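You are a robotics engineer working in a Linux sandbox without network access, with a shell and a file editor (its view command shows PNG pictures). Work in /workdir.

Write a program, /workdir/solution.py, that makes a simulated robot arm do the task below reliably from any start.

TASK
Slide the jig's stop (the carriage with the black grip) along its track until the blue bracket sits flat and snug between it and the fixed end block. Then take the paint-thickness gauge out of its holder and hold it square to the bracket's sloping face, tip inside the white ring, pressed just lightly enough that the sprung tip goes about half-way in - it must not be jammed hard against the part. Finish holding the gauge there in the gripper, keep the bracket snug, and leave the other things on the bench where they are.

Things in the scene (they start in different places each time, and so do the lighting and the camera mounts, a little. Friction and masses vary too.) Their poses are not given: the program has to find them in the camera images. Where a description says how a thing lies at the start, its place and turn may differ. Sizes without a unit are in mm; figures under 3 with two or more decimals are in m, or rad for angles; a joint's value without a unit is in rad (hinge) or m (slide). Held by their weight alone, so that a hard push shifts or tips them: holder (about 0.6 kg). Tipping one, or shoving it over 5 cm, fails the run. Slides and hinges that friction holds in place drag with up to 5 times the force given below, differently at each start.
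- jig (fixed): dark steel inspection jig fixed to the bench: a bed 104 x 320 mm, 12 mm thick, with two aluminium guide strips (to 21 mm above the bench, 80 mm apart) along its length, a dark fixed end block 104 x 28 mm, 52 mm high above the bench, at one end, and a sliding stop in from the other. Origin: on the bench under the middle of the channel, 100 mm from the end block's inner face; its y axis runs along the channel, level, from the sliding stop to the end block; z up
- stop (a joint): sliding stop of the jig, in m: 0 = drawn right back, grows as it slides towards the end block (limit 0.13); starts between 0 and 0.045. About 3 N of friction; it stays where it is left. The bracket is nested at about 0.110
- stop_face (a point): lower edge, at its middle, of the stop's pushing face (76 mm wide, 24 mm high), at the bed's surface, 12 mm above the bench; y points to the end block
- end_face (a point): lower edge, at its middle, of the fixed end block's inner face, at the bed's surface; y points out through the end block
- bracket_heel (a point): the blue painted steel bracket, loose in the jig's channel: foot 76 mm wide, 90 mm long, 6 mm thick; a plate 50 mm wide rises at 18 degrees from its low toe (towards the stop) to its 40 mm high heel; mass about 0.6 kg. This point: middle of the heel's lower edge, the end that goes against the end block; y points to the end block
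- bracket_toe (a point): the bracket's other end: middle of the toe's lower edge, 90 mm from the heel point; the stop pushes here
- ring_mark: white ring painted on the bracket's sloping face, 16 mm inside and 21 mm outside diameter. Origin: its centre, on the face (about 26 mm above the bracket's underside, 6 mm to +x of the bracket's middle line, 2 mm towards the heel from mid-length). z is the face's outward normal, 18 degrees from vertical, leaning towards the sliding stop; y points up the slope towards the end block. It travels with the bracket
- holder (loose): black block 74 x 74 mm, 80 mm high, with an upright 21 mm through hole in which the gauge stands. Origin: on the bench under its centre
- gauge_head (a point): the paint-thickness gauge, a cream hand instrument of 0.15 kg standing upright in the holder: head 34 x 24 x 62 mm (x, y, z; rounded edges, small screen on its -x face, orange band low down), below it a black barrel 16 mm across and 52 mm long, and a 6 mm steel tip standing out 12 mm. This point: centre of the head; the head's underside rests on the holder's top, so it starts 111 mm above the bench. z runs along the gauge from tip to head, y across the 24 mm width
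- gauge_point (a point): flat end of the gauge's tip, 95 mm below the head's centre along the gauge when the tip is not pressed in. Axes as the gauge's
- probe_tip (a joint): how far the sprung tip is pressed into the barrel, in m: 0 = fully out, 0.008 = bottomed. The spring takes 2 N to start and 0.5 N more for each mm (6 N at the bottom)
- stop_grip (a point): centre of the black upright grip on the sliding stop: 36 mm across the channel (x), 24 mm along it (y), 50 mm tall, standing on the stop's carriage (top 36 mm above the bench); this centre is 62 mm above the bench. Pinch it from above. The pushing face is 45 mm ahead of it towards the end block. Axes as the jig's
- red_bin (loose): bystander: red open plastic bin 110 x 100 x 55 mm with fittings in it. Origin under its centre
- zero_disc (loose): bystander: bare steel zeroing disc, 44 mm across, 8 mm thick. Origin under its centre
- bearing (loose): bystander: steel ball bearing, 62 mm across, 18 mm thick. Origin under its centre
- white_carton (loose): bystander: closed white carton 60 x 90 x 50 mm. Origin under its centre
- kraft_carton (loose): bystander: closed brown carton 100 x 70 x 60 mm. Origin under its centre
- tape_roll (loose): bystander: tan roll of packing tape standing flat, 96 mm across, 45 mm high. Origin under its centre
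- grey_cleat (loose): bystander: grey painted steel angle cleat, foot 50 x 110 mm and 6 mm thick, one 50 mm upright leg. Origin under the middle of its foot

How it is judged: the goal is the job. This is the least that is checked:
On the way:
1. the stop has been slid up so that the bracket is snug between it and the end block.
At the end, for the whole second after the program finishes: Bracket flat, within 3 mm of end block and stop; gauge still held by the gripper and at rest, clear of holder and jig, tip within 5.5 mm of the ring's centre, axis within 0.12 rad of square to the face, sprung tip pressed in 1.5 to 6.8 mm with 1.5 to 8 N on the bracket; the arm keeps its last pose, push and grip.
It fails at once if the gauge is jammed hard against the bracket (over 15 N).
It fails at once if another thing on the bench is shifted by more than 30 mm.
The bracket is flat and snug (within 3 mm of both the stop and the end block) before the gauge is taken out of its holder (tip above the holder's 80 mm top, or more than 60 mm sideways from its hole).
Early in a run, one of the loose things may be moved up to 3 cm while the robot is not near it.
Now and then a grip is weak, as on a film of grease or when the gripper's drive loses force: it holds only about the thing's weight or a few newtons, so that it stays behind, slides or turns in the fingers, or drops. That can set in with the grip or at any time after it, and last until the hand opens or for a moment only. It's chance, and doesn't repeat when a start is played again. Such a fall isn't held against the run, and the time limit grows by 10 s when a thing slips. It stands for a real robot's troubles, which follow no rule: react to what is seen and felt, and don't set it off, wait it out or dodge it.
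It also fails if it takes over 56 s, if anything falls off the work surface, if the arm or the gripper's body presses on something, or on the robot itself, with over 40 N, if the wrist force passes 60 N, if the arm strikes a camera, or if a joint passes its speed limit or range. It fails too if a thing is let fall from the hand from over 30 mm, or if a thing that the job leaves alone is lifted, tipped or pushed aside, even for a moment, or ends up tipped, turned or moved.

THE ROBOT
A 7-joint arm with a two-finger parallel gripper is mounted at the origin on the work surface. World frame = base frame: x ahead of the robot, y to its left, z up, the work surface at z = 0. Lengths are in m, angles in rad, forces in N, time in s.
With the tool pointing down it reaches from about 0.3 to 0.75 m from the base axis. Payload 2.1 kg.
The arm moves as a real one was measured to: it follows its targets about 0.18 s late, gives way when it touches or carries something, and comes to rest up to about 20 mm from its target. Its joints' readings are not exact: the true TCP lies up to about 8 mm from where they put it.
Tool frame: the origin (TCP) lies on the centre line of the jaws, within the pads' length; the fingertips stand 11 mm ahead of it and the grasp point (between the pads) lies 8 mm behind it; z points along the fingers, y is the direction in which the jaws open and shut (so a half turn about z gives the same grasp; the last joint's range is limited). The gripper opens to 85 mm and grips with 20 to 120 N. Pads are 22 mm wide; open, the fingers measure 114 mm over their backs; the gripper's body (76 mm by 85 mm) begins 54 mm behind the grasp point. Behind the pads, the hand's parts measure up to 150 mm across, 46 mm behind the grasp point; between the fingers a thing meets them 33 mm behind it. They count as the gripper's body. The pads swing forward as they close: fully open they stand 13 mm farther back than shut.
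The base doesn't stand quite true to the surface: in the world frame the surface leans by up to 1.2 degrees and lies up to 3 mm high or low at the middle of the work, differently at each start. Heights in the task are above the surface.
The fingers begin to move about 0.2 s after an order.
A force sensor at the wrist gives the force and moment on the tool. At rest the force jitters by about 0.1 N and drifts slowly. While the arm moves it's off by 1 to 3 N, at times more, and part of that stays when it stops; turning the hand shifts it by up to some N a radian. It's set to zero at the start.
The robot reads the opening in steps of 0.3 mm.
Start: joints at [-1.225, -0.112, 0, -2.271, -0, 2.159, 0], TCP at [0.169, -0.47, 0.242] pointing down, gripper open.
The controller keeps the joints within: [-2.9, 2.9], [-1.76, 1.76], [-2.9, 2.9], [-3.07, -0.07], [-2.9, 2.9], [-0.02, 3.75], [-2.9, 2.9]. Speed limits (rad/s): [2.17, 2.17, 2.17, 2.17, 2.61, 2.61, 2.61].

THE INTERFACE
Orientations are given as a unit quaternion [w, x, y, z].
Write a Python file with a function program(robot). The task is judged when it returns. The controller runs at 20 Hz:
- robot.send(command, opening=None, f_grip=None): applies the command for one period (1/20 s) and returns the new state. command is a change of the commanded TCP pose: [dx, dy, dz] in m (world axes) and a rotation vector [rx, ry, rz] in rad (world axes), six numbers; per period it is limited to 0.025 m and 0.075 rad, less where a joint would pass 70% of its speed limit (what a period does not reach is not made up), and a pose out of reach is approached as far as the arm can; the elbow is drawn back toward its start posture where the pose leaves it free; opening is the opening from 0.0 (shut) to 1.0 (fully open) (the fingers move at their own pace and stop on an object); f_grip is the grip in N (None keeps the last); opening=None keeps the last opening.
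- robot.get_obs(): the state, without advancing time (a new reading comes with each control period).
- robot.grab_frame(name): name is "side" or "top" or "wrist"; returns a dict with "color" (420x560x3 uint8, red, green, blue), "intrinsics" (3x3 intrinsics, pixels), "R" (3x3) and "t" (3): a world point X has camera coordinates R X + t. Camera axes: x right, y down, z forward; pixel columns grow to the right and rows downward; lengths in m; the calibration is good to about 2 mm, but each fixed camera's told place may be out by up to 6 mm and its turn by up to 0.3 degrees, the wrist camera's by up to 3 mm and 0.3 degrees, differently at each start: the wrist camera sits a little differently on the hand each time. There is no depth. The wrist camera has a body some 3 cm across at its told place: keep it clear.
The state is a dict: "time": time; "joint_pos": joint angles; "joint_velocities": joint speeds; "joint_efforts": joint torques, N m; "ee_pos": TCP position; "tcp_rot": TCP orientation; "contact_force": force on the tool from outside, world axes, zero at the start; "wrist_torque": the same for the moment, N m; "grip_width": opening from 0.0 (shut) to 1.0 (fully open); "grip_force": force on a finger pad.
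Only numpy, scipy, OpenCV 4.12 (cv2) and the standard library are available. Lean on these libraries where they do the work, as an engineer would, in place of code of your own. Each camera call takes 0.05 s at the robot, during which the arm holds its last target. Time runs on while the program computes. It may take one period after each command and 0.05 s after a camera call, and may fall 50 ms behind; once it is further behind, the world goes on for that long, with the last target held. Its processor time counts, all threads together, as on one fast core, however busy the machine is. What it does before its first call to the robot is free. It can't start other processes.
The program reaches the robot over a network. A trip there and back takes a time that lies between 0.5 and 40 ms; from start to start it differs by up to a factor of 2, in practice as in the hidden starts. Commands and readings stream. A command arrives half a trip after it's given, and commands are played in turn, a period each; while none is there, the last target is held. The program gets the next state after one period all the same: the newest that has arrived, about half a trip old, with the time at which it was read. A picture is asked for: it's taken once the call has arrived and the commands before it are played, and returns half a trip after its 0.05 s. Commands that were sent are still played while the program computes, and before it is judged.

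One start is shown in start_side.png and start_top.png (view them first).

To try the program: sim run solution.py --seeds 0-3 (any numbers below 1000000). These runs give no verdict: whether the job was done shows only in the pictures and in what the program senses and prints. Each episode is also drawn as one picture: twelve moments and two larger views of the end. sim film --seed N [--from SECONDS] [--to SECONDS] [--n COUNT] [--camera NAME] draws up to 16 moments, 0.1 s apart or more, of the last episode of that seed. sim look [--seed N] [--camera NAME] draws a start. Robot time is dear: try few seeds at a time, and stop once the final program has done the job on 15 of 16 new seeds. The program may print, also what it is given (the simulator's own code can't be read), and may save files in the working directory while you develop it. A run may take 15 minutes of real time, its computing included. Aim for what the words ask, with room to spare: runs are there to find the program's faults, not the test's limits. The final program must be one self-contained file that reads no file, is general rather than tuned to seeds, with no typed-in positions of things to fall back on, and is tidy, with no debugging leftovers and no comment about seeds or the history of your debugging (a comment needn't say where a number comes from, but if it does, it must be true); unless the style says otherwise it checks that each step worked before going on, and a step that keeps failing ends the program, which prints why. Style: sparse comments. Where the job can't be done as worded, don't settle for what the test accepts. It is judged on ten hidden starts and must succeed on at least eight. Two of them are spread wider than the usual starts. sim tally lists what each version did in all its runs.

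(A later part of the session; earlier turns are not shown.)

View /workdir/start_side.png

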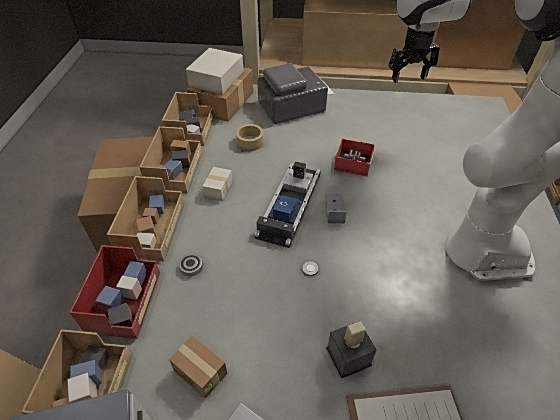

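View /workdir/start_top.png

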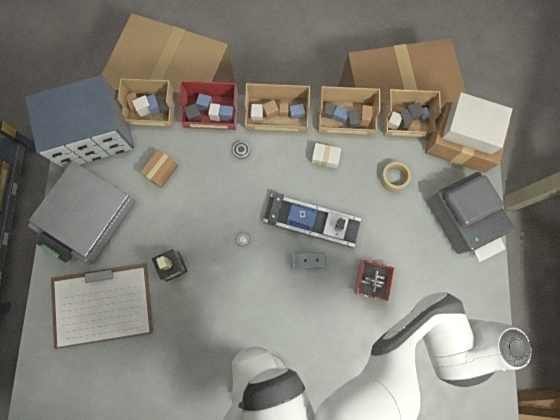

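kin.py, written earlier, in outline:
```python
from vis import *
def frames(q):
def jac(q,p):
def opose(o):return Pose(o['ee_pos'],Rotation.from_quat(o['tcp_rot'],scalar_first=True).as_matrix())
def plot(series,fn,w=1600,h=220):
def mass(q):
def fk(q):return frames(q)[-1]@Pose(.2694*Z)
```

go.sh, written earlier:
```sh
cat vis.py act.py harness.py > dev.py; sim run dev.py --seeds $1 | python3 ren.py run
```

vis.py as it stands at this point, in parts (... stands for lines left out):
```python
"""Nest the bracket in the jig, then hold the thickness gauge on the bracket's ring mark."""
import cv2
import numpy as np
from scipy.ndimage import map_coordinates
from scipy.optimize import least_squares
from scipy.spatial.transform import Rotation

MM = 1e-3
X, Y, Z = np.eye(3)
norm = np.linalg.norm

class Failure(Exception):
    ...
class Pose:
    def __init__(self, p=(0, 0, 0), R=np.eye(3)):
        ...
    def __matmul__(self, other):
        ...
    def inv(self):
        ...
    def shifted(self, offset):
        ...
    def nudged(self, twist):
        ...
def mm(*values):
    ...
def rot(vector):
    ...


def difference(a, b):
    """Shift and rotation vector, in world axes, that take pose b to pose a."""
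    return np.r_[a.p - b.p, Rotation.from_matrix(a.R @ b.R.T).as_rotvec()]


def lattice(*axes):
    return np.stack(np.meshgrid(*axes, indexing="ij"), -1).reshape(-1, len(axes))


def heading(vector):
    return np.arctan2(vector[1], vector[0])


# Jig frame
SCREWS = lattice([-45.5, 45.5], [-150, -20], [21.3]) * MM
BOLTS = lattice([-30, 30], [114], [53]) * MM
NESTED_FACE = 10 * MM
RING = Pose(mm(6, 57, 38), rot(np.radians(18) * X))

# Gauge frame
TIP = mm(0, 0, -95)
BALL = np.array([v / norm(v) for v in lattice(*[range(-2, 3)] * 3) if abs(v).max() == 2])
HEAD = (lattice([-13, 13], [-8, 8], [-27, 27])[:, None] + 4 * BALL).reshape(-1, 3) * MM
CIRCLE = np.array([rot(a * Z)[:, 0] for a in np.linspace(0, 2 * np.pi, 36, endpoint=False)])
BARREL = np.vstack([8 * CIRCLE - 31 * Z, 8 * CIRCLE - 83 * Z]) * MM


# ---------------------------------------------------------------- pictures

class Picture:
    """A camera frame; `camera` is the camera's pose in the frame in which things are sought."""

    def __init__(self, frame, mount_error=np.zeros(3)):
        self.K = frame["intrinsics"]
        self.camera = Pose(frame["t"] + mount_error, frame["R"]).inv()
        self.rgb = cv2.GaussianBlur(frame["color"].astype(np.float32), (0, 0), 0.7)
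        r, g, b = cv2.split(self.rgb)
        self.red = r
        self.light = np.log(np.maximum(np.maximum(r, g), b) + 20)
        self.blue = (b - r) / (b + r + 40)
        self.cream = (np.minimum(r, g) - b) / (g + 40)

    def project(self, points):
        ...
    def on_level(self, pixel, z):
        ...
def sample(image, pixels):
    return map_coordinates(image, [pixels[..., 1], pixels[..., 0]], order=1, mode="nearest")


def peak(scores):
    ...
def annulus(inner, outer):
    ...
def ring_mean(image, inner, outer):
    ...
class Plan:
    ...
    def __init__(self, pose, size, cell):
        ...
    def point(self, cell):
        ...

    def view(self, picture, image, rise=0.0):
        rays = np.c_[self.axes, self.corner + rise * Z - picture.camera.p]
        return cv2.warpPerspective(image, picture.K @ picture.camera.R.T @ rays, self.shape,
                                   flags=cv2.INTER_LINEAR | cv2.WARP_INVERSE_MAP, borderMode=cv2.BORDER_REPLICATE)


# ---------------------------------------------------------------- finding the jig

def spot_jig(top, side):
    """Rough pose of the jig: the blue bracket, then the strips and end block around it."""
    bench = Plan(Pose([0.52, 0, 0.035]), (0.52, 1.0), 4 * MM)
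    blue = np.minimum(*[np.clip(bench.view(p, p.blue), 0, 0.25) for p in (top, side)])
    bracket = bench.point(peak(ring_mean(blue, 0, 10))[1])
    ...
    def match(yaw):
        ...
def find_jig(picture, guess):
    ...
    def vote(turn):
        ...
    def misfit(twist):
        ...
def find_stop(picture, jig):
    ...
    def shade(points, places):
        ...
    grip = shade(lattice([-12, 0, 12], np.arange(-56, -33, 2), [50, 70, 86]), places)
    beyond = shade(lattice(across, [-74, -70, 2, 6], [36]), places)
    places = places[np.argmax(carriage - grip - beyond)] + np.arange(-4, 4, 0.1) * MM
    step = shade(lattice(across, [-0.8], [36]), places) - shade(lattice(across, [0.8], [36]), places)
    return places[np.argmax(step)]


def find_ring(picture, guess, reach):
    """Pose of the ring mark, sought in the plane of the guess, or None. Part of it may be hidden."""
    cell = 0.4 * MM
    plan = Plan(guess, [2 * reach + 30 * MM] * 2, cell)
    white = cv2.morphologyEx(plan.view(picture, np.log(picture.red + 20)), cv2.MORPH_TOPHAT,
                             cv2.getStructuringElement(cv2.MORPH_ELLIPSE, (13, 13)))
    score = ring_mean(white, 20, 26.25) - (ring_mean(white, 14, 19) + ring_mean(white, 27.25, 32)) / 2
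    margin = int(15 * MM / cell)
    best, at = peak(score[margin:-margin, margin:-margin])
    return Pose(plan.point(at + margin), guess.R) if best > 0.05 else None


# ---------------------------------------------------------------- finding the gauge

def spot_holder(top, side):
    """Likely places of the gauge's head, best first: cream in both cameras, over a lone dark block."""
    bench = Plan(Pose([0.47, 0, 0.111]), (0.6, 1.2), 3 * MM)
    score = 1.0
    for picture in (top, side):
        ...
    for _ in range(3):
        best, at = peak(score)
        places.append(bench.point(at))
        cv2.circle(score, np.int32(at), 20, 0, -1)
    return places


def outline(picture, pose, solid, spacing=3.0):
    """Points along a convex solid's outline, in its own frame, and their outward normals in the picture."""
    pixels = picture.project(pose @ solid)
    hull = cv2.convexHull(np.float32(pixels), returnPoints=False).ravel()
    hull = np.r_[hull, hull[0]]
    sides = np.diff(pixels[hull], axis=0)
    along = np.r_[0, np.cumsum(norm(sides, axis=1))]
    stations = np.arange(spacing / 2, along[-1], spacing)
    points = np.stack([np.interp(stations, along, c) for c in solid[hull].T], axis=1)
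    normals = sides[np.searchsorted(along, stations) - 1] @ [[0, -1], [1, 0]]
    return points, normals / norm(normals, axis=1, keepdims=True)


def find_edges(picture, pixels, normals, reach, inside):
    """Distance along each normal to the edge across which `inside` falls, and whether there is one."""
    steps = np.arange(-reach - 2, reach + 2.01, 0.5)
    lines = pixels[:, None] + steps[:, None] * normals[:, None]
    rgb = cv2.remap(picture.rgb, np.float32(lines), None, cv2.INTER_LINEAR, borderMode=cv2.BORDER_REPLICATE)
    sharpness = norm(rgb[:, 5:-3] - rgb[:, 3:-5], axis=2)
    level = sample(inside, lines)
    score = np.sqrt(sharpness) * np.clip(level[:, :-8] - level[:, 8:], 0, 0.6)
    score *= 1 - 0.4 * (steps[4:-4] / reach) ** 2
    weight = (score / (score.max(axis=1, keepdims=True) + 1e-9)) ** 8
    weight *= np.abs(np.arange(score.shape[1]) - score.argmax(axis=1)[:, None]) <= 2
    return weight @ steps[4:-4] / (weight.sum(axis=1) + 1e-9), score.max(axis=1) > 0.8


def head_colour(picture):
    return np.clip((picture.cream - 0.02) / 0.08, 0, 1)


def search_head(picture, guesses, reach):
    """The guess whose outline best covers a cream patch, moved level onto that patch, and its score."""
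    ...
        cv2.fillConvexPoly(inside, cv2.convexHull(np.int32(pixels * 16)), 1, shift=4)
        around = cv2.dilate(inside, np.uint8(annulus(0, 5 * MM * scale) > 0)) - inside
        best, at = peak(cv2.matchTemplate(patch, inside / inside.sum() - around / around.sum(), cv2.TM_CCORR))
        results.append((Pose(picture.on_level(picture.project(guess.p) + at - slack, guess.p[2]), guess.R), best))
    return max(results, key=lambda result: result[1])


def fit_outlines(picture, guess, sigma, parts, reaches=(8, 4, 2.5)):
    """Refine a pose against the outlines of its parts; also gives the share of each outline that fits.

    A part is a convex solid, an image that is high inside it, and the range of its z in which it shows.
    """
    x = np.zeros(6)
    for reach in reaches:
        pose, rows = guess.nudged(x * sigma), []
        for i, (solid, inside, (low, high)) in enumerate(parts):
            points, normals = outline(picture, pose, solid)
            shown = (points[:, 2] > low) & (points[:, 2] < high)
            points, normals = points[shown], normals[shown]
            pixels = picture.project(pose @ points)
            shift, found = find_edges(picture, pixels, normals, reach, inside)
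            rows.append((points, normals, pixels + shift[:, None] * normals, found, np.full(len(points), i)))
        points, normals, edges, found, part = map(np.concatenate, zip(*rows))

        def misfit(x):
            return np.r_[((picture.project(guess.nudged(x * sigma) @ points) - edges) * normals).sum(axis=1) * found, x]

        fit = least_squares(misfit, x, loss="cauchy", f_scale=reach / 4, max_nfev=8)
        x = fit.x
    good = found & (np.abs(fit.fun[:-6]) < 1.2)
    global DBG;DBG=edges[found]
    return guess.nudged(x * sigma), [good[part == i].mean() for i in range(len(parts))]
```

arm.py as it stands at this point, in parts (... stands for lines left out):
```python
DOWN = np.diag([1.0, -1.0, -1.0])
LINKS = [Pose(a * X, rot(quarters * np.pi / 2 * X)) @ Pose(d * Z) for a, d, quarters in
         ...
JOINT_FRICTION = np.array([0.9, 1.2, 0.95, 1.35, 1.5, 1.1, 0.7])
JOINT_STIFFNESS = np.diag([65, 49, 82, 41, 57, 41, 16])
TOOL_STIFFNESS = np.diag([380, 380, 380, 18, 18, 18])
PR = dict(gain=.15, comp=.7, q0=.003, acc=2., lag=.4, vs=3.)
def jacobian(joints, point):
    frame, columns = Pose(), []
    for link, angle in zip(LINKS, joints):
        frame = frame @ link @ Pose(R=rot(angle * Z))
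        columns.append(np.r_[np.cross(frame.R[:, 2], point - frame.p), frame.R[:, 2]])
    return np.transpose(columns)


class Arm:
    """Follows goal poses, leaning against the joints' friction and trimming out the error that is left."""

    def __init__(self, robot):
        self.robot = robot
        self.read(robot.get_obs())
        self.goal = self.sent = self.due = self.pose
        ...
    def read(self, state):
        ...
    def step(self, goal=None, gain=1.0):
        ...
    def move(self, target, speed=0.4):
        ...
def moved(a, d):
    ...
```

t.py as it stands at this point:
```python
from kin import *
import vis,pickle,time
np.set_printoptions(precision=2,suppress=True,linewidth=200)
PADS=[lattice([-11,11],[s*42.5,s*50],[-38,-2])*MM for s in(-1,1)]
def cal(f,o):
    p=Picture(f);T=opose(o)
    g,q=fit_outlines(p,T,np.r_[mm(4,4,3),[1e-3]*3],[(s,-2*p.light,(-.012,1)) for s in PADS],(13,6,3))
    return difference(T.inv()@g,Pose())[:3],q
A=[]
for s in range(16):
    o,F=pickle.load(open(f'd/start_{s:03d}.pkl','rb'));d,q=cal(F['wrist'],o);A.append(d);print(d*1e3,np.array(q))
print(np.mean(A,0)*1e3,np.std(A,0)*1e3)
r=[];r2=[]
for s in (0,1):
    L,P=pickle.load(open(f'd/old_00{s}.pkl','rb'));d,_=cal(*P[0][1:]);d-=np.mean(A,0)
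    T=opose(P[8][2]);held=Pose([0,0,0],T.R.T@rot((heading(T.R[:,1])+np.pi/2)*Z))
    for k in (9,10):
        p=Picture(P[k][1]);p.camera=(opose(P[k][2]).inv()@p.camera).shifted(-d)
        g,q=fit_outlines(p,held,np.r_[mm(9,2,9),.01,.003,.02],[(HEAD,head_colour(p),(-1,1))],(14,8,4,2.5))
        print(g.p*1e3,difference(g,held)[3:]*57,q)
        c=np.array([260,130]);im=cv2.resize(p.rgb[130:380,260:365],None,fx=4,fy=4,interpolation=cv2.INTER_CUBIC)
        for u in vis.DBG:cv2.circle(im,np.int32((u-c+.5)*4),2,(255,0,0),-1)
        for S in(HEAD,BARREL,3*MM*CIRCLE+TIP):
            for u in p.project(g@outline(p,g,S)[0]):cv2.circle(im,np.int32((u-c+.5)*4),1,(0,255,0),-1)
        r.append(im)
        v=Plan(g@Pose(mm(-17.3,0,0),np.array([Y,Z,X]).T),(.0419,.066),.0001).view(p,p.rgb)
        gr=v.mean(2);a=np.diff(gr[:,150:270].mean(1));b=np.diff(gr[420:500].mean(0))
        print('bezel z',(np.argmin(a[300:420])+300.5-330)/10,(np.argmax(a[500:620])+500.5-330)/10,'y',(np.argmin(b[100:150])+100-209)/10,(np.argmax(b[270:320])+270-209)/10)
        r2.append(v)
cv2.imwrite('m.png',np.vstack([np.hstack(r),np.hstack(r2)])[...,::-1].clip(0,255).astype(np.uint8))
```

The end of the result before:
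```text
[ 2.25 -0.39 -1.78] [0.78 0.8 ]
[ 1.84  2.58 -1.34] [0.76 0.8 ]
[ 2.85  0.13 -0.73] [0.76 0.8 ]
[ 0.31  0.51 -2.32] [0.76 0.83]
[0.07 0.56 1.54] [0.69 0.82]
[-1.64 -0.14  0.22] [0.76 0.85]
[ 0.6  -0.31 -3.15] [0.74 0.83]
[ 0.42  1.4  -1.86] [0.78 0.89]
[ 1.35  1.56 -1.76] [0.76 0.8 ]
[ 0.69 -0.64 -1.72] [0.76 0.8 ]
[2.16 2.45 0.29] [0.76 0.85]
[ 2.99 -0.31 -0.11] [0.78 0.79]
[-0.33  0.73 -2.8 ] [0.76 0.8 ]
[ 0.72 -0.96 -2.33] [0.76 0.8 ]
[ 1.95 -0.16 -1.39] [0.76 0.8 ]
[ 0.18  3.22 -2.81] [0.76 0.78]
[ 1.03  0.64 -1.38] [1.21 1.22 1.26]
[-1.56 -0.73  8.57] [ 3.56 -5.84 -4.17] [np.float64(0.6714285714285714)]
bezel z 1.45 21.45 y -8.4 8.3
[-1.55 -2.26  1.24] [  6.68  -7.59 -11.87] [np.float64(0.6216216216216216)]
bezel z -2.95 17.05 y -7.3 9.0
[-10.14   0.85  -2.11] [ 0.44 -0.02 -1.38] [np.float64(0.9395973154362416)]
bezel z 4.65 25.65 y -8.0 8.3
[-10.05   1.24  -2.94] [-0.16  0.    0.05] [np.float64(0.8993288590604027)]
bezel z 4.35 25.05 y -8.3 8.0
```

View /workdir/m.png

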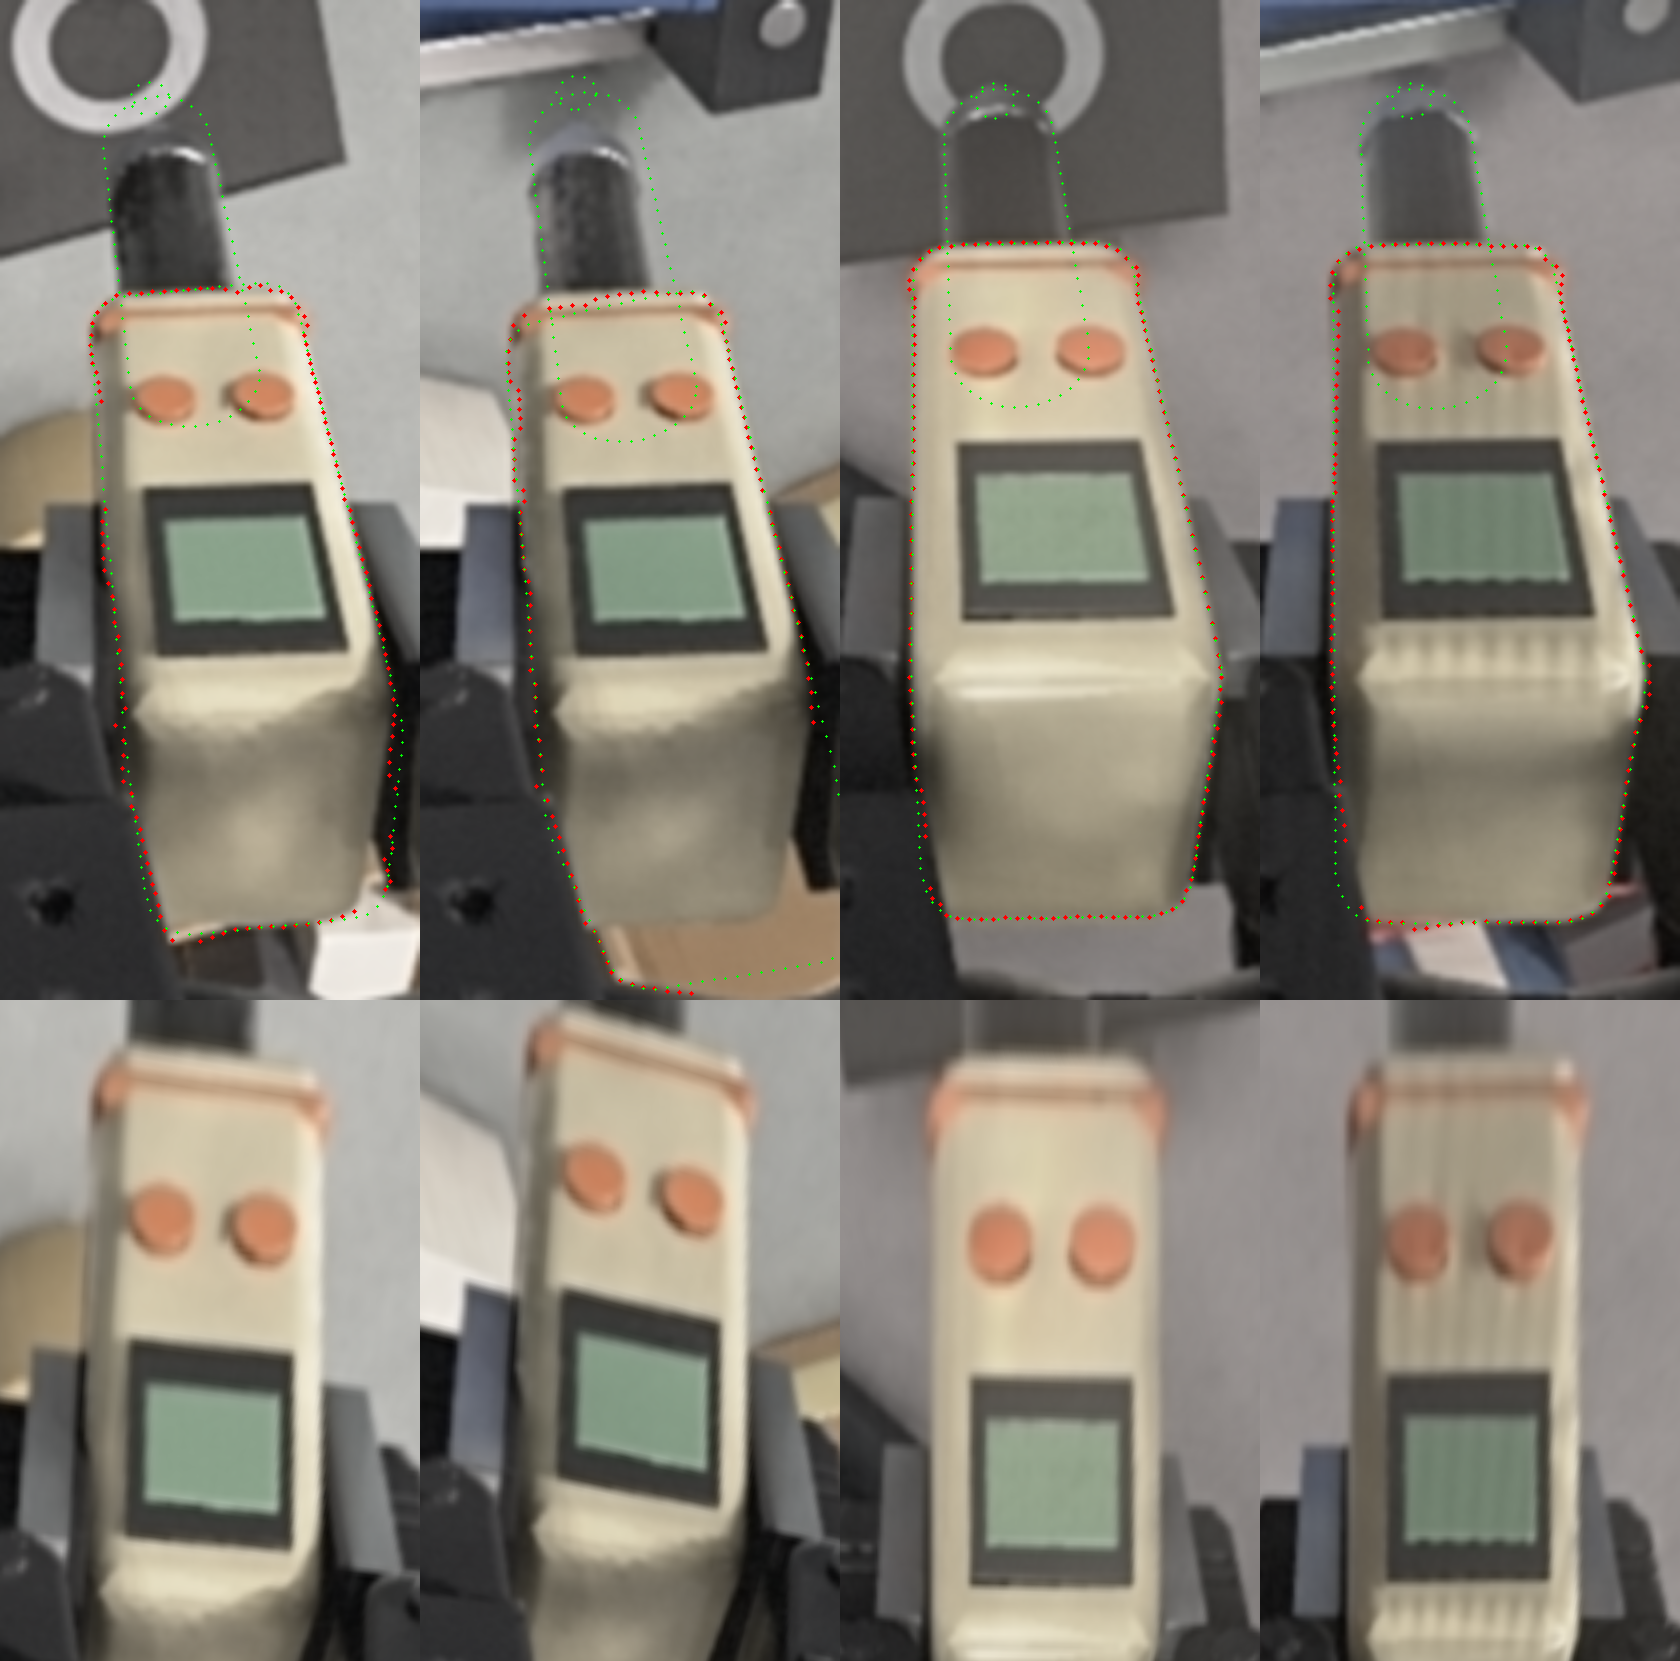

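```bash
cd /workdir; python3 - <<'E'
s=open('vis.py').read()
s=s[:s.index("def fit_outlines")]
a=s.index("def outline(");b=s.index("def head_colour")
edges=s[a:b];s=s[:a]+s[b:]
edges+='''def fit_outlines(picture, guess, sigma, parts, reaches):
    """Refine a pose against the outlines of its parts; also gives the share of the outlines that fits.

    A part is a convex solid, an image that is high inside it, and the least z at which it shows.
    """
    x = np.zeros(6)
    for reach in reaches:
        pose, rows = guess.nudged(x * sigma), []
        for solid, inside, lowest in parts:
            points, normals = outline(picture, pose, solid)
            shown = points[:, 2] > lowest
            points, normals = points[shown], normals[shown]
            pixels = picture.project(pose @ points)
            shift, found = find_edges(picture, pixels, normals, reach, inside)
            rows.append((points, normals, pixels + shift[:, None] * normals, found))
        points, normals, edges, found = map(np.concatenate, zip(*rows))

        def misfit(x):
            errors = ((picture.project(guess.nudged(x * sigma) @ points) - edges) * normals).sum(axis=1) * found
            return np.r_[errors / (1 + (4 * errors / reach) ** 2) ** 0.35, x]

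        fit = least_squares(misfit, x, max_nfev=6, x_scale=3)
        x = fit.x
    return guess.nudged(x * sigma), np.mean(found & (np.abs(fit.fun[:-6]) < 0.65))


'''
s=s.replace("# ---------------------------------------------------------------- finding the jig",edges+"# ---------------------------------------------------------------- finding the jig")
s=s.replace('''def lattice(''','''def moved(pose, change):
    return Pose(pose.p + change[:3], rot(change[3:]) @ pose.R)


def lattice(''')
s=s.replace('''

# Jig frame''','''

def wrap(angle):
    return (angle + np.pi) % (2 * np.pi) - np.pi


CIRCLE = np.array([rot(a * Z)[:, 0] for a in np.linspace(0, 2 * np.pi, 36, endpoint=False)])
BALL = np.array([v / norm(v) for v in lattice(*[range(-2, 3)] * 3) if abs(v).max() == 2])
ALL = -np.inf

# Tool frame, fingers open
PADS = [lattice([-10.2, 10.2], [side * 42.5, side * 50], [-38, -3]) * MM for side in (-1, 1)]

# Jig frame''')
a=s.index("# Gauge frame");b=s.index("# ---------------------------------------------------------------- pictures")
s=s[:a].rstrip()+'''
RING_RADII = mm(8, 10.5)

# Gauge frame
TIP = mm(0, 0, -95)
HEAD = (lattice([-13, 13], [-8, 8], [-27, 27])[:, None] + 4 * BALL).reshape(-1, 3) * MM
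BEZEL = lattice([-17.3], [-8.15, 8.15], [4.5, 25.4]) * MM
SCREEN = lattice([-17.3], [-6.6, 6.6], [8.7, 21.7]) * MM
BUTTONS = [(3.15 * CIRCLE[:, ::-1] + lattice([-18, -17], [y], [-8])[:, None]).reshape(-1, 3) * MM for y in (-5.1, 5.1)]
COLLAR = Pose(mm(0, 0, -31))  # the steel ring round the holder's hole
COLLAR_RADII = mm(10.5, 16.5)


'''+s[b:]
a=s.index("def find_ring");b=s.index("# ---------------------------------------------------------------- finding the gauge")
s=s[:a]+'''def find_ring(picture, guess, radii, depth_doubt=0.0, reach=14 * MM):
    """Pose of a bright ring near the guess, or None. Part of it may be hidden."""
    cell, margin = 0.4 * MM, 50
    plan = Plan(guess, [2 * (reach + margin * cell)] * 2, cell)
    white = np.log(picture.red + 20)
    lines = cv2.morphologyEx(plan.view(picture, white), cv2.MORPH_TOPHAT,
                             np.uint8(annulus(0, np.ptp(radii) / cell) > 0))
    inner, outer = radii / cell
    score = ring_mean(lines, inner, outer) - (ring_mean(lines, inner - 6, inner - 1)
                                              + ring_mean(lines, outer + 1, outer + 6)) / 2
    ring = Pose(plan.point(peak(score[margin:-margin, margin:-margin])[1] + margin), guess.R)
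    parts = [(radii[1] * CIRCLE, 2 * white, ALL), (radii[0] * CIRCLE, -2 * white, ALL)]
    ring, share = fit_outlines(picture, ring, np.r_[mm(5, 5), depth_doubt, 0, 0, 0], parts, (2.5, 2))
    print('   ring', guess.inv() @ ring.p * 1e3, round(share, 2))  #D
    return ring if share > 0.35 else None


'''+s[b:]
s+='''def face_parts(picture):
    return [(BEZEL, -picture.light, ALL), (SCREEN, picture.light, ALL)] + [(b, 5 * picture.orange, ALL) for b in BUTTONS]


def search_face(picture, guess, shift, swing):
    """Slide and swing the guess in its xz plane until the screen and buttons match; gives the score too."""
    green = np.vstack([SCREEN.mean(axis=0), 0.7 * SCREEN + 0.3 * SCREEN.mean(axis=0)])
    marks = np.vstack([green, (SCREEN + BEZEL) / 2, np.mean(BUTTONS, axis=1)])
    shifts = lattice(np.arange(-shift, shift, 1.5), [-2, 0, 2], np.arange(-shift, shift, 1.5)) * MM
    results = []
    for angle in np.linspace(-swing, swing, 2 * int(swing / 0.08) + 1):
        pixels = picture.project(guess @ (marks @ rot(angle * Y).T + shifts[:, None]))
        orange, light = sample(picture.orange, pixels), sample(picture.light, pixels)
        score = (np.clip(-orange[:, :5] / 0.05, 0, 1).mean(axis=1) * np.clip(orange[:, 9:] / 0.25, 0, 1).mean(axis=1)
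                 * np.clip((light[:, 1:5] - light[:, 5:9]) / 0.6, 0, 1).mean(axis=1))
        results.append((guess @ Pose(shifts[score.argmax()], rot(angle * Y)), score.max()))
    return max(results, key=lambda result: result[1])


def find_held(picture, guess):
    """Pose of the gauge between the pads, where it can only slide and swing, or None."""
    sigma = np.r_[mm(8, 2, 8), 0.004, 0.15, 0.004]
    for shift, swing in ((7, 0.09), (30, 0.8)):
        rough, score = search_face(picture, guess, shift, swing)
        held, share = fit_outlines(picture, rough, sigma, face_parts(picture), (6, 3, 2))
        print('   held', held.p * 1e3, guess.inv() @ (held @ TIP) * 1e3, difference(held, guess)[3:], round(score, 2), round(share, 2))  #D
        if share > 0.75:
            return held
    return None
'''
s=s.replace('''        self.cream =''','''        self.orange = (r - g) / (g + 40)
        self.cream =''')
s=s.replace('''    return map_coordinates(image, [pixels[..., 1], pixels[..., 0]], order=1, mode="nearest")''','''    return cv2.remap(image, np.float32(pixels), None, cv2.INTER_LINEAR, borderMode=cv2.BORDER_REPLICATE)''')
s=s.replace("cv2.remap(picture.rgb, np.float32(lines), None, cv2.INTER_LINEAR, borderMode=cv2.BORDER_REPLICATE)","sample(picture.rgb, lines)").replace("from scipy.ndimage import map_coordinates\n","")
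open('vis.py','w').write(s)
E
cat > act.py <<'E'


# ---------------------------------------------------------------- the arm

DOWN = np.diag([1.0, -1.0, -1.0])
LINKS = [Pose(a * X, rot(quarters * np.pi / 2 * X)) @ Pose(d * Z) for a, d, quarters in
         [(0, 0.333, 0), (0, 0, -1), (0, 0.316, 1), (0.0825, 0, 1), (-0.0825, 0.384, -1), (0, 0, 1), (0.088, 0, 1)]]
JOINT_FRICTION = np.array([0.6, 0.85, 0.65, 0.95, 1.05, 0.75, 0.5])
JOINT_STIFFNESS = np.diag([65, 49, 82, 41, 57, 41, 16])
TOOL_STIFFNESS = np.diag([380, 380, 380, 18, 18, 18])
TRIM_ALL, TRIM_NONE = np.eye(6), np.zeros((6, 6))


def jacobian(joints, point):
    frame, columns = Pose(), []
    for link, angle in zip(LINKS, joints):
        frame = frame @ link @ Pose(R=rot(angle * Z))
        columns.append(np.r_[np.cross(frame.R[:, 2], point - frame.p), frame.R[:, 2]])
    return np.transpose(columns)


def hand_yaw(pose):
    """The hand's yaw, unwrapped so that turning from one to another stays within the last joint's range."""
    return heading(pose.p) + wrap(heading(pose.R[:, 1]) + np.pi / 2 - heading(pose.p))


class Arm:
    """Follows goal poses, leaning against the joints' friction and trimming out the error that is left."""

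    def __init__(self, robot):
        self.robot = robot
        self.read(robot.get_obs())
        self.sent, self.lean = self.pose, np.zeros(7)
        self.offset, self.trim = np.zeros(6), np.zeros(6)
        self.accept_pose()
        self.opening = 1.0
        picture = Picture(robot.grab_frame("wrist"))
        pads, share = fit_outlines(picture, self.pose, np.r_[mm(4, 4, 3), 0, 0, 0],
                                   [(pad, -2 * picture.light, -13 * MM) for pad in PADS], (13, 6, 3))
        error = pads.p - self.pose.p
        print('mount', error * 1e3, share)  #D
        if share < 0.5 or norm(error) > 6 * MM:
            error = np.zeros(3)
        self.mount_error = error @ picture.camera.R
        self.mount = self.pose.inv() @ picture.camera.shifted(-error)

    def read(self, state):
        self.time, self.joints, self.force = state["time"], state["joint_pos"], np.array(state["contact_force"])
        self.pose = Pose(state["ee_pos"], Rotation.from_quat(state["tcp_rot"], scalar_first=True).as_matrix())
        self.width = state["grip_width"] * 85 * MM

    def look(self, camera="wrist"):
        return Picture(self.robot.grab_frame(camera), self.mount_error * (camera == "wrist"))

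    def accept_pose(self):
        """Make the present pose the goal without changing the command."""
        self.trim += difference(self.sent, self.pose) - self.offset
        self.offset = difference(self.sent, self.pose)
        self.goal = self.due = self.pose
        self.pending, self.pace = [self.pose] * 3, np.zeros(6)

    def step(self, goal=None, trim=TRIM_ALL):
        goal = goal or self.goal
        pace = difference(goal, self.goal)
        correction = 0.07 * np.clip(trim @ difference(self.due, self.pose), -0.02, 0.02)
        correction /= 1 + norm(goal.p - self.due.p) / (10 * MM)
        self.trim += correction
        J = jacobian(self.joints, self.pose.p)
        self.lean = np.clip(self.lean + np.linalg.pinv(J) @ (pace + 3 * correction) / 0.005, -1, 1)
        stiffness = JOINT_STIFFNESS + J.T @ TOOL_STIFFNESS @ J
        self.offset = self.trim + J @ np.linalg.solve(stiffness, JOINT_FRICTION * self.lean)
        self.offset[:3] += np.clip(3 * (pace - self.pace)[:3], -7 * MM, 7 * MM)  # inertia
        change = difference(moved(goal, self.offset), self.sent)
        change /= max(1, norm(change[:3]) / 0.0245, norm(change[3:]) / 0.074)
        self.goal, self.pace, self.sent = goal, pace, moved(self.sent, change)
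        self.read(self.robot.send(change, self.opening, 80.0))
        self.pending.append(goal)
        self.due = moved(self.due, 0.38 * difference(self.pending.pop(0), self.due))  # the goal, as late as the arm

    def wait(self, seconds, trim=TRIM_ALL):
        """Gives the mean force meanwhile."""
        forces = []
        for _ in range(round(seconds * 20)):
            self.step(trim=trim)
            forces.append(self.force)
        return np.mean(forces, axis=0)

    def move(self, target, speed=0.42, guard=None, trim=TRIM_ALL):
        """False if the force changed by more than `guard` on the way."""
        start, rest = self.goal, self.force
        turn = hand_yaw(target) - hand_yaw(start)
        change = difference(Pose(target.p, rot(-turn * Z) @ target.R), start)
        length = norm(change[:3])
        seconds = max(1.57 * length / speed, 1.2 * norm(change[3:] + turn * Z), np.sqrt(6 * length))
        for share in (1 - np.cos(np.linspace(0, np.pi, int(seconds * 20) + 3)[1:])) / 2:
            goal = moved(start, share * change)
            self.step(Pose(goal.p, rot(share * turn * Z) @ goal.R), trim)
            if guard and norm(self.force - rest) > guard:
                self.step(self.pose, TRIM_NONE)
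                return False
        return True

    def settle(self, within, point=np.zeros(3)):
        self.wait(0.3)
        for _ in range(24):
            before = self.pose @ point
            self.step()
            if norm(self.pose @ point - self.goal @ point) < within and norm(self.pose @ point - before) < 0.5 * MM:
                break

    def fingers(self, opening):
        self.opening = opening
        self.wait(0.35, TRIM_NONE)
        for _ in range(15):
            width = self.width
            self.wait(0.1, TRIM_NONE)
            if abs(self.width - width) < 0.5 * MM:
                break
        self.accept_pose()


# ---------------------------------------------------------------- nesting the bracket

def view_jig(arm, guess, y):
    for x, z in ((15, 200), (35, 225), (0, 180)):
        arm.move(guess @ Pose(mm(x, y, z), DOWN))
        arm.settle(10 * MM)
        picture = arm.look()
        jig = find_jig(picture, guess)
        if jig:
            return jig, picture
    raise Failure("the wrist camera cannot make out the jig")


def push_home(arm, along, travel, rest):
    """Slide the gripped stop, yielding sideways, until the push rises well above its drag."""
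    start, drags = arm.pose.p, []
    for _ in range(160):
        force = arm.force - rest
        push = -force @ along
        left = travel - (arm.pose.p - start) @ along
        if left > 3 * MM:
            drags.append(push)
        drag = np.median(drags[-8:]) if len(drags) > 8 else np.inf
        if push > 33 or norm(force) > 42 or (left < 2 * MM and push > drag + 8):
            break
        arm.trim[:3] += 0.06 * MM * (force + push * along)
        arm.step(arm.goal.shifted(along * np.clip(left / 8, 1.3 * MM, 4 * MM)), TRIM_NONE)
    print('   push', left * 1e3, push, drag, force)  #D
    arm.move(arm.goal.shifted(along * ((arm.pose.p - arm.goal.p) @ along + 3 * MM)), trim=TRIM_NONE)


def slide_stop(arm, jig, face):
    grasp = jig @ Pose(mm(0, -45, 60) + face * Y, DOWN)
    arm.move(grasp.shifted(60 * MM * Z))
    arm.settle(6 * MM)
    grasp = grasp.shifted(jig.R[:, 1] * np.clip(find_stop(arm.look(), jig) - face, -5 * MM, 5 * MM))
    arm.opening = 0.7
    if arm.move(grasp, 0.13, guard=12):
        arm.settle(4 * MM)
        rest = arm.force
        arm.fingers(0.0)
        print('   grasp', arm.time, grasp.inv() @ arm.pose.p * 1e3, arm.force - rest)  #D
        if abs(arm.width - 24 * MM) < 5 * MM:
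            push_home(arm, jig.R[:, 1], NESTED_FACE - face, rest)
        arm.fingers(0.55)
    arm.opening = 1.0
    arm.move(arm.goal.shifted(45 * MM * Z))


def nest_bracket(arm, guess):
    """Gives the poses of the jig and of the ring mark once the bracket is seen to be snug."""
    jig, picture = view_jig(arm, guess, -45)
    face = find_stop(picture, jig)
    for _ in range(3):
        slide_stop(arm, jig, face)
        jig, picture = view_jig(arm, jig, -10)
        face, ring = find_stop(picture, jig), find_ring(picture, jig @ RING, RING_RADII)
        print(f"{arm.time:.1f} s: stop seen {(NESTED_FACE - face) / MM:.1f} mm short of the nested place")
        if abs(NESTED_FACE - face) < 2 * MM and ring and norm(ring.p - jig @ RING.p) < 3.5 * MM:
            return jig, ring
    raise Failure("the bracket will not sit snug")


# ---------------------------------------------------------------- handling the gauge

# The hand leans by the face's slope: its camera then sees the gauge's screen and tip, and it ends nearly upright.
GRASP = Pose(mm(0, 0, 9), rot(-np.radians(18) * Y) @ DOWN) @ Pose(mm(0, 0, 8))
CARRY_HEIGHT = 118 * MM  # of the tip


class Slip(Exception):
    """The gauge has moved in the fingers."""


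class Gauge:
    """Knows where the gauge stands in its holder (`home`) and how it lies in the hand (`held`)."""

    def __init__(self, arm):
        self.arm, self.home, self.held = arm, None, None

    def locate(self, places):
        for place in places:
            yaw = heading(place) / 3
            self.arm.move(Pose(place, rot(yaw * Z)) @ Pose(mm(45, 14, 95), DOWN))
            self.arm.settle(10 * MM)
            picture = self.arm.look()
            guesses = [Pose(place, rot(a * Z)) for a in yaw + np.radians(np.arange(-90, 90, 10))]
            rough, score = search_head(picture, guesses, 45 * MM)
            self.home, share = fit_outlines(picture, rough, np.r_[mm(10, 10, 4), 0, 0, 0.2],
                                            [(HEAD, head_colour(picture), ALL)], (8, 4, 2.5))
            print('   locate', self.arm.time, self.home.p * 1e3, (self.home.p - place) * 1e3, heading(self.home.R[:, 0]), score, share)  #D
            if score > 0.4 and share > 0.55:
                return
        raise Failure("the gauge is not to be seen in its holder")

    def aim(self):
        """Hover over the standing gauge, the camera on its screen's side, and measure it from there."""
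        for _ in range(2):
            self.arm.move((self.home @ GRASP).shifted(50 * MM * Z))
            self.arm.settle(5 * MM)
            if self.measure_standing():
                return
            self.home = self.home @ Pose(R=rot(np.pi * Z))
        raise Failure("the gauge's screen is not to be seen")

    def measure_standing(self):
        picture = self.arm.look()
        rough, score = max((search_face(picture, self.home @ Pose(y * Y), 9, 0) for y in mm(-6, 0, 6)),
                           key=lambda result: result[1])
        home, share = fit_outlines(picture, rough, np.r_[mm(5, 5, 5), 0.01, 0.01, 0.05], face_parts(picture), (5, 3, 2))
        print('   aim', self.arm.time, self.home.inv() @ home.p * 1e3, difference(home, self.home)[3:], score, share)  #D
        if share > 0.65:
            self.home = Pose(home.p, rot(heading(home.R[:, 0]) * Z))
        return share > 0.65

    def watch(self):
        """Measure the gauge in the hand and give the picture; raises Slip if it has moved."""
        picture = self.arm.look()
        camera, picture.camera = picture.camera, self.arm.mount
        before, self.held = self.held, find_held(picture, self.held) if self.arm.width > 20 * MM else None
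        picture.camera = camera
        if not self.held or norm(self.held @ SCREEN - before @ SCREEN, axis=1).max() > 1.2 * MM:
            raise Slip
        return picture

    def hand_for(self, seat, height):
        """Hand pose that puts the gauge on the z axis of `seat`, its tip `height` above it."""
        return seat @ Pose(height * Z - TIP) @ self.held.inv()

    def tip_height(self):
        return (self.arm.goal @ self.held @ TIP)[2]

    def take(self):
        arm = self.arm
        arm.opening = 0.7
        if not arm.move(self.home @ GRASP, 0.13, guard=10):
            raise Failure("the hand met something on its way down to the gauge")
        arm.settle(2.5 * MM)
        arm.fingers(0.0)
        self.held = GRASP.inv()
        try:
            self.watch()
        except Slip:
            if not self.held:
                raise
        arm.move(arm.goal.shifted(25 * MM * Z))
        arm.wait(0.2)
        self.watch()
        arm.move(arm.goal.shifted((CARRY_HEIGHT - self.tip_height()) * Z), 0.16)
        arm.wait(0.15)
        self.watch()

    def carry_to(self, seat, height):
        target = self.hand_for(seat, height)
        self.arm.move(target.shifted(max(0, CARRY_HEIGHT - (seat @ (height * Z))[2]) * Z))
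        self.arm.move(target, 0.16)
        self.arm.settle(4 * MM, self.held @ TIP)

    def press(self, ring):
        """Feed the gauge along its axis until force and travel say the tip is half in; gives both."""
        arm, normal, tip = self.arm, ring.R[:, 2], self.held @ TIP
        arm.move(self.hand_for(ring, 8 * MM), 0.06)
        arm.settle(1.5 * MM, tip)
        sideways = TRIM_ALL.copy()
        sideways[:3, :3] -= np.outer(normal, normal)
        rest, force, touch, steady = arm.wait(0.25), 0.0, 0.0, 0
        for _ in range(140):
            feed = np.clip(0.3 * (4 - force), -0.5, 0.55) * MM
            arm.step(arm.goal.shifted(-feed * normal), sideways)
            force += 0.6 * ((arm.force - rest) @ normal - force)
            height = (arm.pose @ tip - ring.p) @ normal
            if force < 1.4:
                touch = height
            if (touch - height + (force - 2) * 2 * MM) / 2 > 3.5 * MM or height < -15 * MM:
                break
        arm.wait(0.3, TRIM_NONE)
        force = (arm.wait(0.3, TRIM_NONE) - rest) @ normal
        print('   touch', touch * 1e3, ring.inv() @ (arm.pose @ tip) * 1e3, (arm.force - rest) @ ring.R)  #D
        return force, touch - (arm.pose @ tip - ring.p) @ normal

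    def apply(self, ring):
        arm = self.arm
        yaw = heading(ring.R[:, 0])
        upright = heading(ring.p) + np.clip(wrap(yaw - np.pi / 2 - heading(ring.p)), -1.2, 1.2)
        ring = ring @ Pose(R=rot((upright - yaw) * Z))
        self.carry_to(ring, 20 * MM)
        for _ in range(4):
            seen = find_ring(self.watch(), ring, RING_RADII, 3 * MM)
            if seen:
                force, travel = self.press(seen)
                picture = self.watch()
                contact = picture.camera @ arm.mount.inv() @ self.held @ Pose(TIP + travel * Z)
                ring = find_ring(picture, Pose(contact.p, seen.R), RING_RADII) or seen
                miss, lean = norm((ring.inv() @ contact.p)[:2]), norm(np.cross(ring.R[:, 2], contact.R[:, 2]))
                print(f"{arm.time:.1f} s: tip {miss / MM:.1f} mm off centre, {lean:.3f} rad off square, "
                      f"pressed in {travel / MM:.1f} mm with {force:.1f} N")
                if miss < 3 * MM and lean < 0.06 and abs(force - 4) < 0.9 and abs(travel - 4 * MM) < 1.6 * MM:
                    return
            arm.move(self.hand_for(ring, 18 * MM), 0.08)
            arm.settle(3 * MM)
        raise Failure("the gauge will not settle in the ring")


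def run(robot):
    arm = Arm(robot)
    top, side = arm.look("top"), arm.look("side")
    places = spot_holder(top, side)
    jig, ring = nest_bracket(arm, spot_jig(top, side))
    gauge = Gauge(arm)
    gauge.locate(places)
    gauge.aim()
    try:
        gauge.take()
        gauge.apply(ring)
    except Slip:
        print('SLIP', arm.time)
        for _ in range(6):
            arm.look(); arm.wait(0.3)
        arm.look('side'); arm.look('top')


def program(robot):
    try:
        run(robot)
    except Failure as failure:
        print(f"Stopped: {failure}")
E
cat > t.py <<'E'
from kin import *
exec(open('act.py').read())
import pickle,time
np.set_printoptions(precision=3,suppress=True,linewidth=200)
class R:
    def __init__(s,P):s.P=P
    def get_obs(s):return s.P[0][2]
    def grab_frame(s,n):return s.P[0][1]
for s in (0,1):
    L,P=pickle.load(open(f'd/old_00{s}.pkl','rb'));a=Arm(R(P));h=GRASP.inv()
    for k in range(8,13):
        t=time.process_time();p=Picture(P[k][1]);p.camera=a.mount;h=find_held(p,h) or h
    print(time.process_time()-t)
    j=spot_jig(Picture(P[1][1]),Picture(P[2][1]));j=find_jig(Picture(P[4][1],a.mount_error),j)
    for k in (4,10,11,12):find_ring(Picture(P[k][1],a.mount_error),j@RING,RING_RADII,.003)
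E
OMP_NUM_THREADS=1 python3 t.py
```

```text
mount [ 0.865 -1.139  0.762] 0.927536231884058
   held [-2.906  0.197  6.718] [  -1.715   -0.559 -100.831] [-0.003 -0.037 -0.002] 1.0 0.98
   held [-2.922  0.25   6.679] [ -0.076  -0.371 -94.968] [-0.003 -0.001 -0.002] 1.0 0.99
   held [-2.895  0.315  6.82 ] [ -0.111  -0.379 -95.122] [-0.003 -0.002 -0.002] 1.0 0.99
   held [-2.822  0.304  7.134] [ -0.116  -0.286 -95.269] [-0.003 -0.003 -0.002] 1.0 0.99
   held [-2.774  0.314  7.313] [ -0.14   -0.272 -95.151] [-0.002 -0.003 -0.002] 1.0 0.99
0.012476519999999991
   ring [ 0.662 -0.104  0.743] 1.0
   ring [-0.602  3.665  0.617] 1.0
   ring [-1.144  5.473  0.641] 1.0
   ring [-1.026  6.4    0.375] 0.83
mount [-2.057 -1.861  0.295] 0.8695652173913043
   held [-10.464   0.19   -2.696] [-12.149  -0.452 -94.201] [-0.002 -0.04  -0.002] 1.0 1.0
   held [-10.448   0.2    -2.694] [  0.12   -0.23  -94.996] [-0.002  0.001 -0.001] 0.95 1.0
   held [-10.403   0.115  -2.447] [  0.238  -0.01  -95.215] [-0.001  0.001 -0.001] 0.96 0.99
   held [-10.44    0.118  -2.729] [  0.203  -0.104 -94.748] [-0.001  0.004 -0.001] 0.93 0.99
   held [-10.454   0.131  -2.712] [ -0.258  -0.157 -95.02 ] [-0.001 -0.003 -0.001] 0.94 0.99
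0.012680440000000015
   ring [-0.602 -0.183  0.538] 1.0
   ring [-0.449  3.017  0.386] 1.0
   ring [-1.688  4.051 -0.341] 0.98
   ring [-2.149  4.71   0.515] 0.64
```

```bash
cd /workdir; sh go.sh 2-5; cat > fin.py <<'E'
import sys,pickle,cv2,numpy as np
r=[]
for s in range(int(sys.argv[1]),int(sys.argv[2])+1):
    L,P=pickle.load(open(f'd/run_{s:03d}.pkl','rb'));f=[p for p in P if p[0]=='wrist'][-1][1]
    r.append(cv2.putText(cv2.resize(f['color'][110:250,235:375],None,fx=3,fy=3,interpolation=cv2.INTER_CUBIC),str(s),(5,20),0,.7,(255,0,0),2))
while len(r)%4:r.append(r[0]*0)
cv2.imwrite('m.png',np.vstack([np.hstack(r[i:i+4]) for i in range(0,len(r),4)])[...,::-1])
E
python3 fin.py 2 5
```

View /workdir/m.png

```text
seed 2: ran (30.67 s, 0.27 s of it while the program computed)
  peaks (forces smoothed over 0.04 s; joint_speed as a share of its limit): {'wrist_N': 17.35, 'joint_speed': 0.7}
  printed:
    mount [ 0.604 -2.031 -0.38 ] 0.9565217391304348
       grasp 6.8667 [-2.056 -2.025 -0.12 ] [-1.207  2.016  2.961]
       push -3.078099282327551 16.761595918030483 8.58732787404676 [ -4.752 -16.087  -1.531]
       ring [-0.028 -0.273  0.   ] 1.0
    12.2 s: stop seen 0.2 mm short of the nested place
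       locate 13.9 [ 503.226 -273.694  111.695] [-7.051 -6.798  0.695] 0.002532964360518862 0.7934461832046509 1.0
       aim 15.6917 [ 1.798  4.264 -4.646] [-0.002  0.003 -0.001] 0.8784731 0.9883720930232558
       held [-0.908 -0.206  2.005] [  1.971   0.157 -95.795] [-0.001 -0.003 -0.   ] 0.95 1.0
       held [-0.993 -0.172  1.756] [  0.016  -0.059 -94.79 ] [-0.     0.002 -0.   ] 0.94 1.0
       held [-0.962 -0.135  1.701] [  0.249  -0.083 -94.937] [-0.     0.002 -0.   ] 0.97 1.0
       held [-0.708 -0.07   2.436] [ -0.037  -0.104 -95.62 ] [-0.    -0.005 -0.   ] 1.0 1.0
       ring [-5.     2.657  0.914] 1.0
       touch -4.197338500001403 [ 0.738  0.435 -7.626] [ 0.563 -0.477  3.926]
       held [-0.696 -0.058  2.368] [  0.066  -0.042 -94.931] [-0.     0.001 -0.   ] 1.0 1.0
       ring [ 0.085  0.218 -0.   ] 0.69
    29.3 s: tip 0.2 mm off centre, 0.003 rad off square, pressed in 3.4 mm with 3.9 N
seed 3: ran (31.07 s, 0.33 s of it while the program computed)
  peaks (forces smoothed over 0.04 s; joint_speed as a share of its limit): {'wrist_N': 20.58, 'joint_speed': 0.7}
  printed:
    mount [-0.62   0.261  1.216] 0.9714285714285714
       grasp 6.65 [-1.348 -2.16  -0.123] [-2.287  1.527  5.062]
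       push -3.0726736396499006 19.776098946114274 11.30716259903534 [  0.44  -19.774   1.456]
       ring [-1.161 -0.213 -0.   ] 1.0
    11.8 s: stop seen 0.4 mm short of the nested place
       locate 14.1833 [ 485.939 -351.55   112.387] [-7.672  2.324  1.387] 0.3104416994126319 0.8279326558113098 1.0
       aim 16.0667 [ 3.481  3.274 -8.502] [-0.007 -0.003  0.003] 0.6129507 0.9882352941176471
       held [-2.    -0.405  0.577] [  0.778   0.159 -94.775] [-0.002  0.    -0.001] 0.82 0.99
       held [-1.913 -0.371  0.478] [  0.514  -0.24  -94.877] [-0.002  0.005 -0.001] 0.9 0.99
       held [-1.952 -0.296  0.217] [  0.149  -0.254 -94.763] [-0.002  0.003 -0.   ] 0.82 0.99
       held [-1.771 -0.245  0.788] [ -0.353  -0.116 -95.487] [-0.001 -0.007 -0.   ] 1.0 0.99
       ring [-5.16   2.106  0.788] 1.0
       touch -4.782490582571066 [ 0.915  0.437 -8.187] [0.154 0.631 3.787]
       held [-1.776 -0.245  0.773] [ -0.051  -0.061 -94.987] [-0.001 -0.    -0.   ] 1.0 0.99
       ring [0.096 0.591 0.   ] 0.7
    29.6 s: tip 0.6 mm off centre, 0.003 rad off square, pressed in 3.4 mm with 3.9 N
seed 4: ran (28.77 s, 0.27 s of it while the program computed)
  peaks (forces smoothed over 0.04 s; joint_speed as a share of its limit): {'wrist_N': 22.66, 'joint_speed': 0.5}
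  printed:
    mount [-0.775  0.541 -2.585] 0.8529411764705882
       grasp 7.0917 [-1.632 -2.901 -0.1  ] [-1.504  0.631  4.081]
       push -1.3946772013203879 21.475489981474063 13.235776203238006 [ -8.039 -20.114   1.408]
       ring [-0.094 -0.267  0.   ] 1.0
    12.1 s: stop seen 0.5 mm short of the nested place
       locate 13.9917 [452.346 293.445 114.474] [  5.977 -11.422   3.474] 0.5673284404121941 0.6879957318305969 0.7647058823529411
       aim 15.4417 [-0.35   5.907 -0.736] [-0.008 -0.     0.006] 0.9976984 1.0
       held [-2.334 -0.262  1.482] [ -0.17    0.178 -95.735] [-0.001 -0.009 -0.   ] 0.98 1.0
       held [-2.346 -0.249  1.404] [  0.091  -0.071 -94.93 ] [-0.001  0.001 -0.   ] 1.0 1.0
       held [-2.259 -0.258  1.673] [ -0.016  -0.032 -95.227] [-0.    -0.002  0.   ] 0.91 1.0
       held [-2.236 -0.134  1.541] [ -0.018  -0.167 -94.868] [-0.  0. -0.] 0.81 1.0
       ring [-5.715  2.517  0.975] 1.0
       touch -3.75806446323361 [-0.713  0.168 -7.49 ] [-0.698 -0.237  3.826]
       held [-2.22  -0.121  1.502] [ -0.031  -0.041 -94.957] [-0. -0. -0.] 0.86 1.0
       ring [1.403 0.614 0.   ] 0.66
    27.4 s: tip 1.5 mm off centre, 0.001 rad off square, pressed in 3.7 mm with 3.8 N
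seed 5: ran (27.87 s, 0.28 s of it while the program computed)
  peaks (forces smoothed over 0.04 s; joint_speed as a share of its limit): {'wrist_N': 12.25, 'joint_speed': 0.43}
  printed:
    mount [-0.674  2.284 -1.306] 0.9420289855072463
       grasp 7.025 [-1.952 -2.16   0.028] [-3.005  0.844  3.996]
       push -1.8938487700250888 18.48242656282631 9.51053040214131 [ -2.688 -18.307   3.414]
       ring [-1.06  -0.227  0.   ] 1.0
    11.8 s: stop seen 0.8 mm short of the nested place
       locate 13.6583 [454.657 373.393 119.809] [ 6.195 -2.261  8.809] 0.09843103558559513 0.7431607246398926 1.0
       aim 15.4 [-1.167  4.475 -3.548] [-0.001 -0.003 -0.003] 0.8639751 0.9883720930232558
       held [-3.819 -0.724  1.004] [ -0.254   0.866 -95.742] [0.001 0.006 0.001] 0.87 1.0
       held [-3.957 -0.683  0.907] [ -0.462  -0.007 -94.949] [ 0.    -0.003  0.001] 0.87 0.99
       held [-3.925 -0.677  0.968] [ -0.097   0.003 -95.049] [-0.    -0.002  0.001] 0.94 0.99
       held [-3.827 -0.661  1.13 ] [  0.209   0.058 -95.123] [0.    0.001 0.001] 1.0 1.0
       ring [-5.476  2.567  0.963] 1.0
       touch -4.582802390120917 [ 0.503  0.448 -8.351] [ 0.114 -0.65   3.833]
       held [-3.809 -0.645  1.166] [ -0.073   0.031 -95.029] [ 0.    -0.001  0.001] 1.0 1.0
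       ring [0.545 0.267 0.   ] 0.67
    26.5 s: tip 0.6 mm off centre, 0.003 rad off square, pressed in 3.8 mm with 3.8 N
seed 2 drawn, picture: /workdir/pics/film_26_2.png
seed 3 drawn, picture: /workdir/pics/film_26_3.png
seed 4 drawn, picture: /workdir/pics/film_26_4.png
seed 5 drawn, picture: /workdir/pics/film_26_5.png
4 run
```

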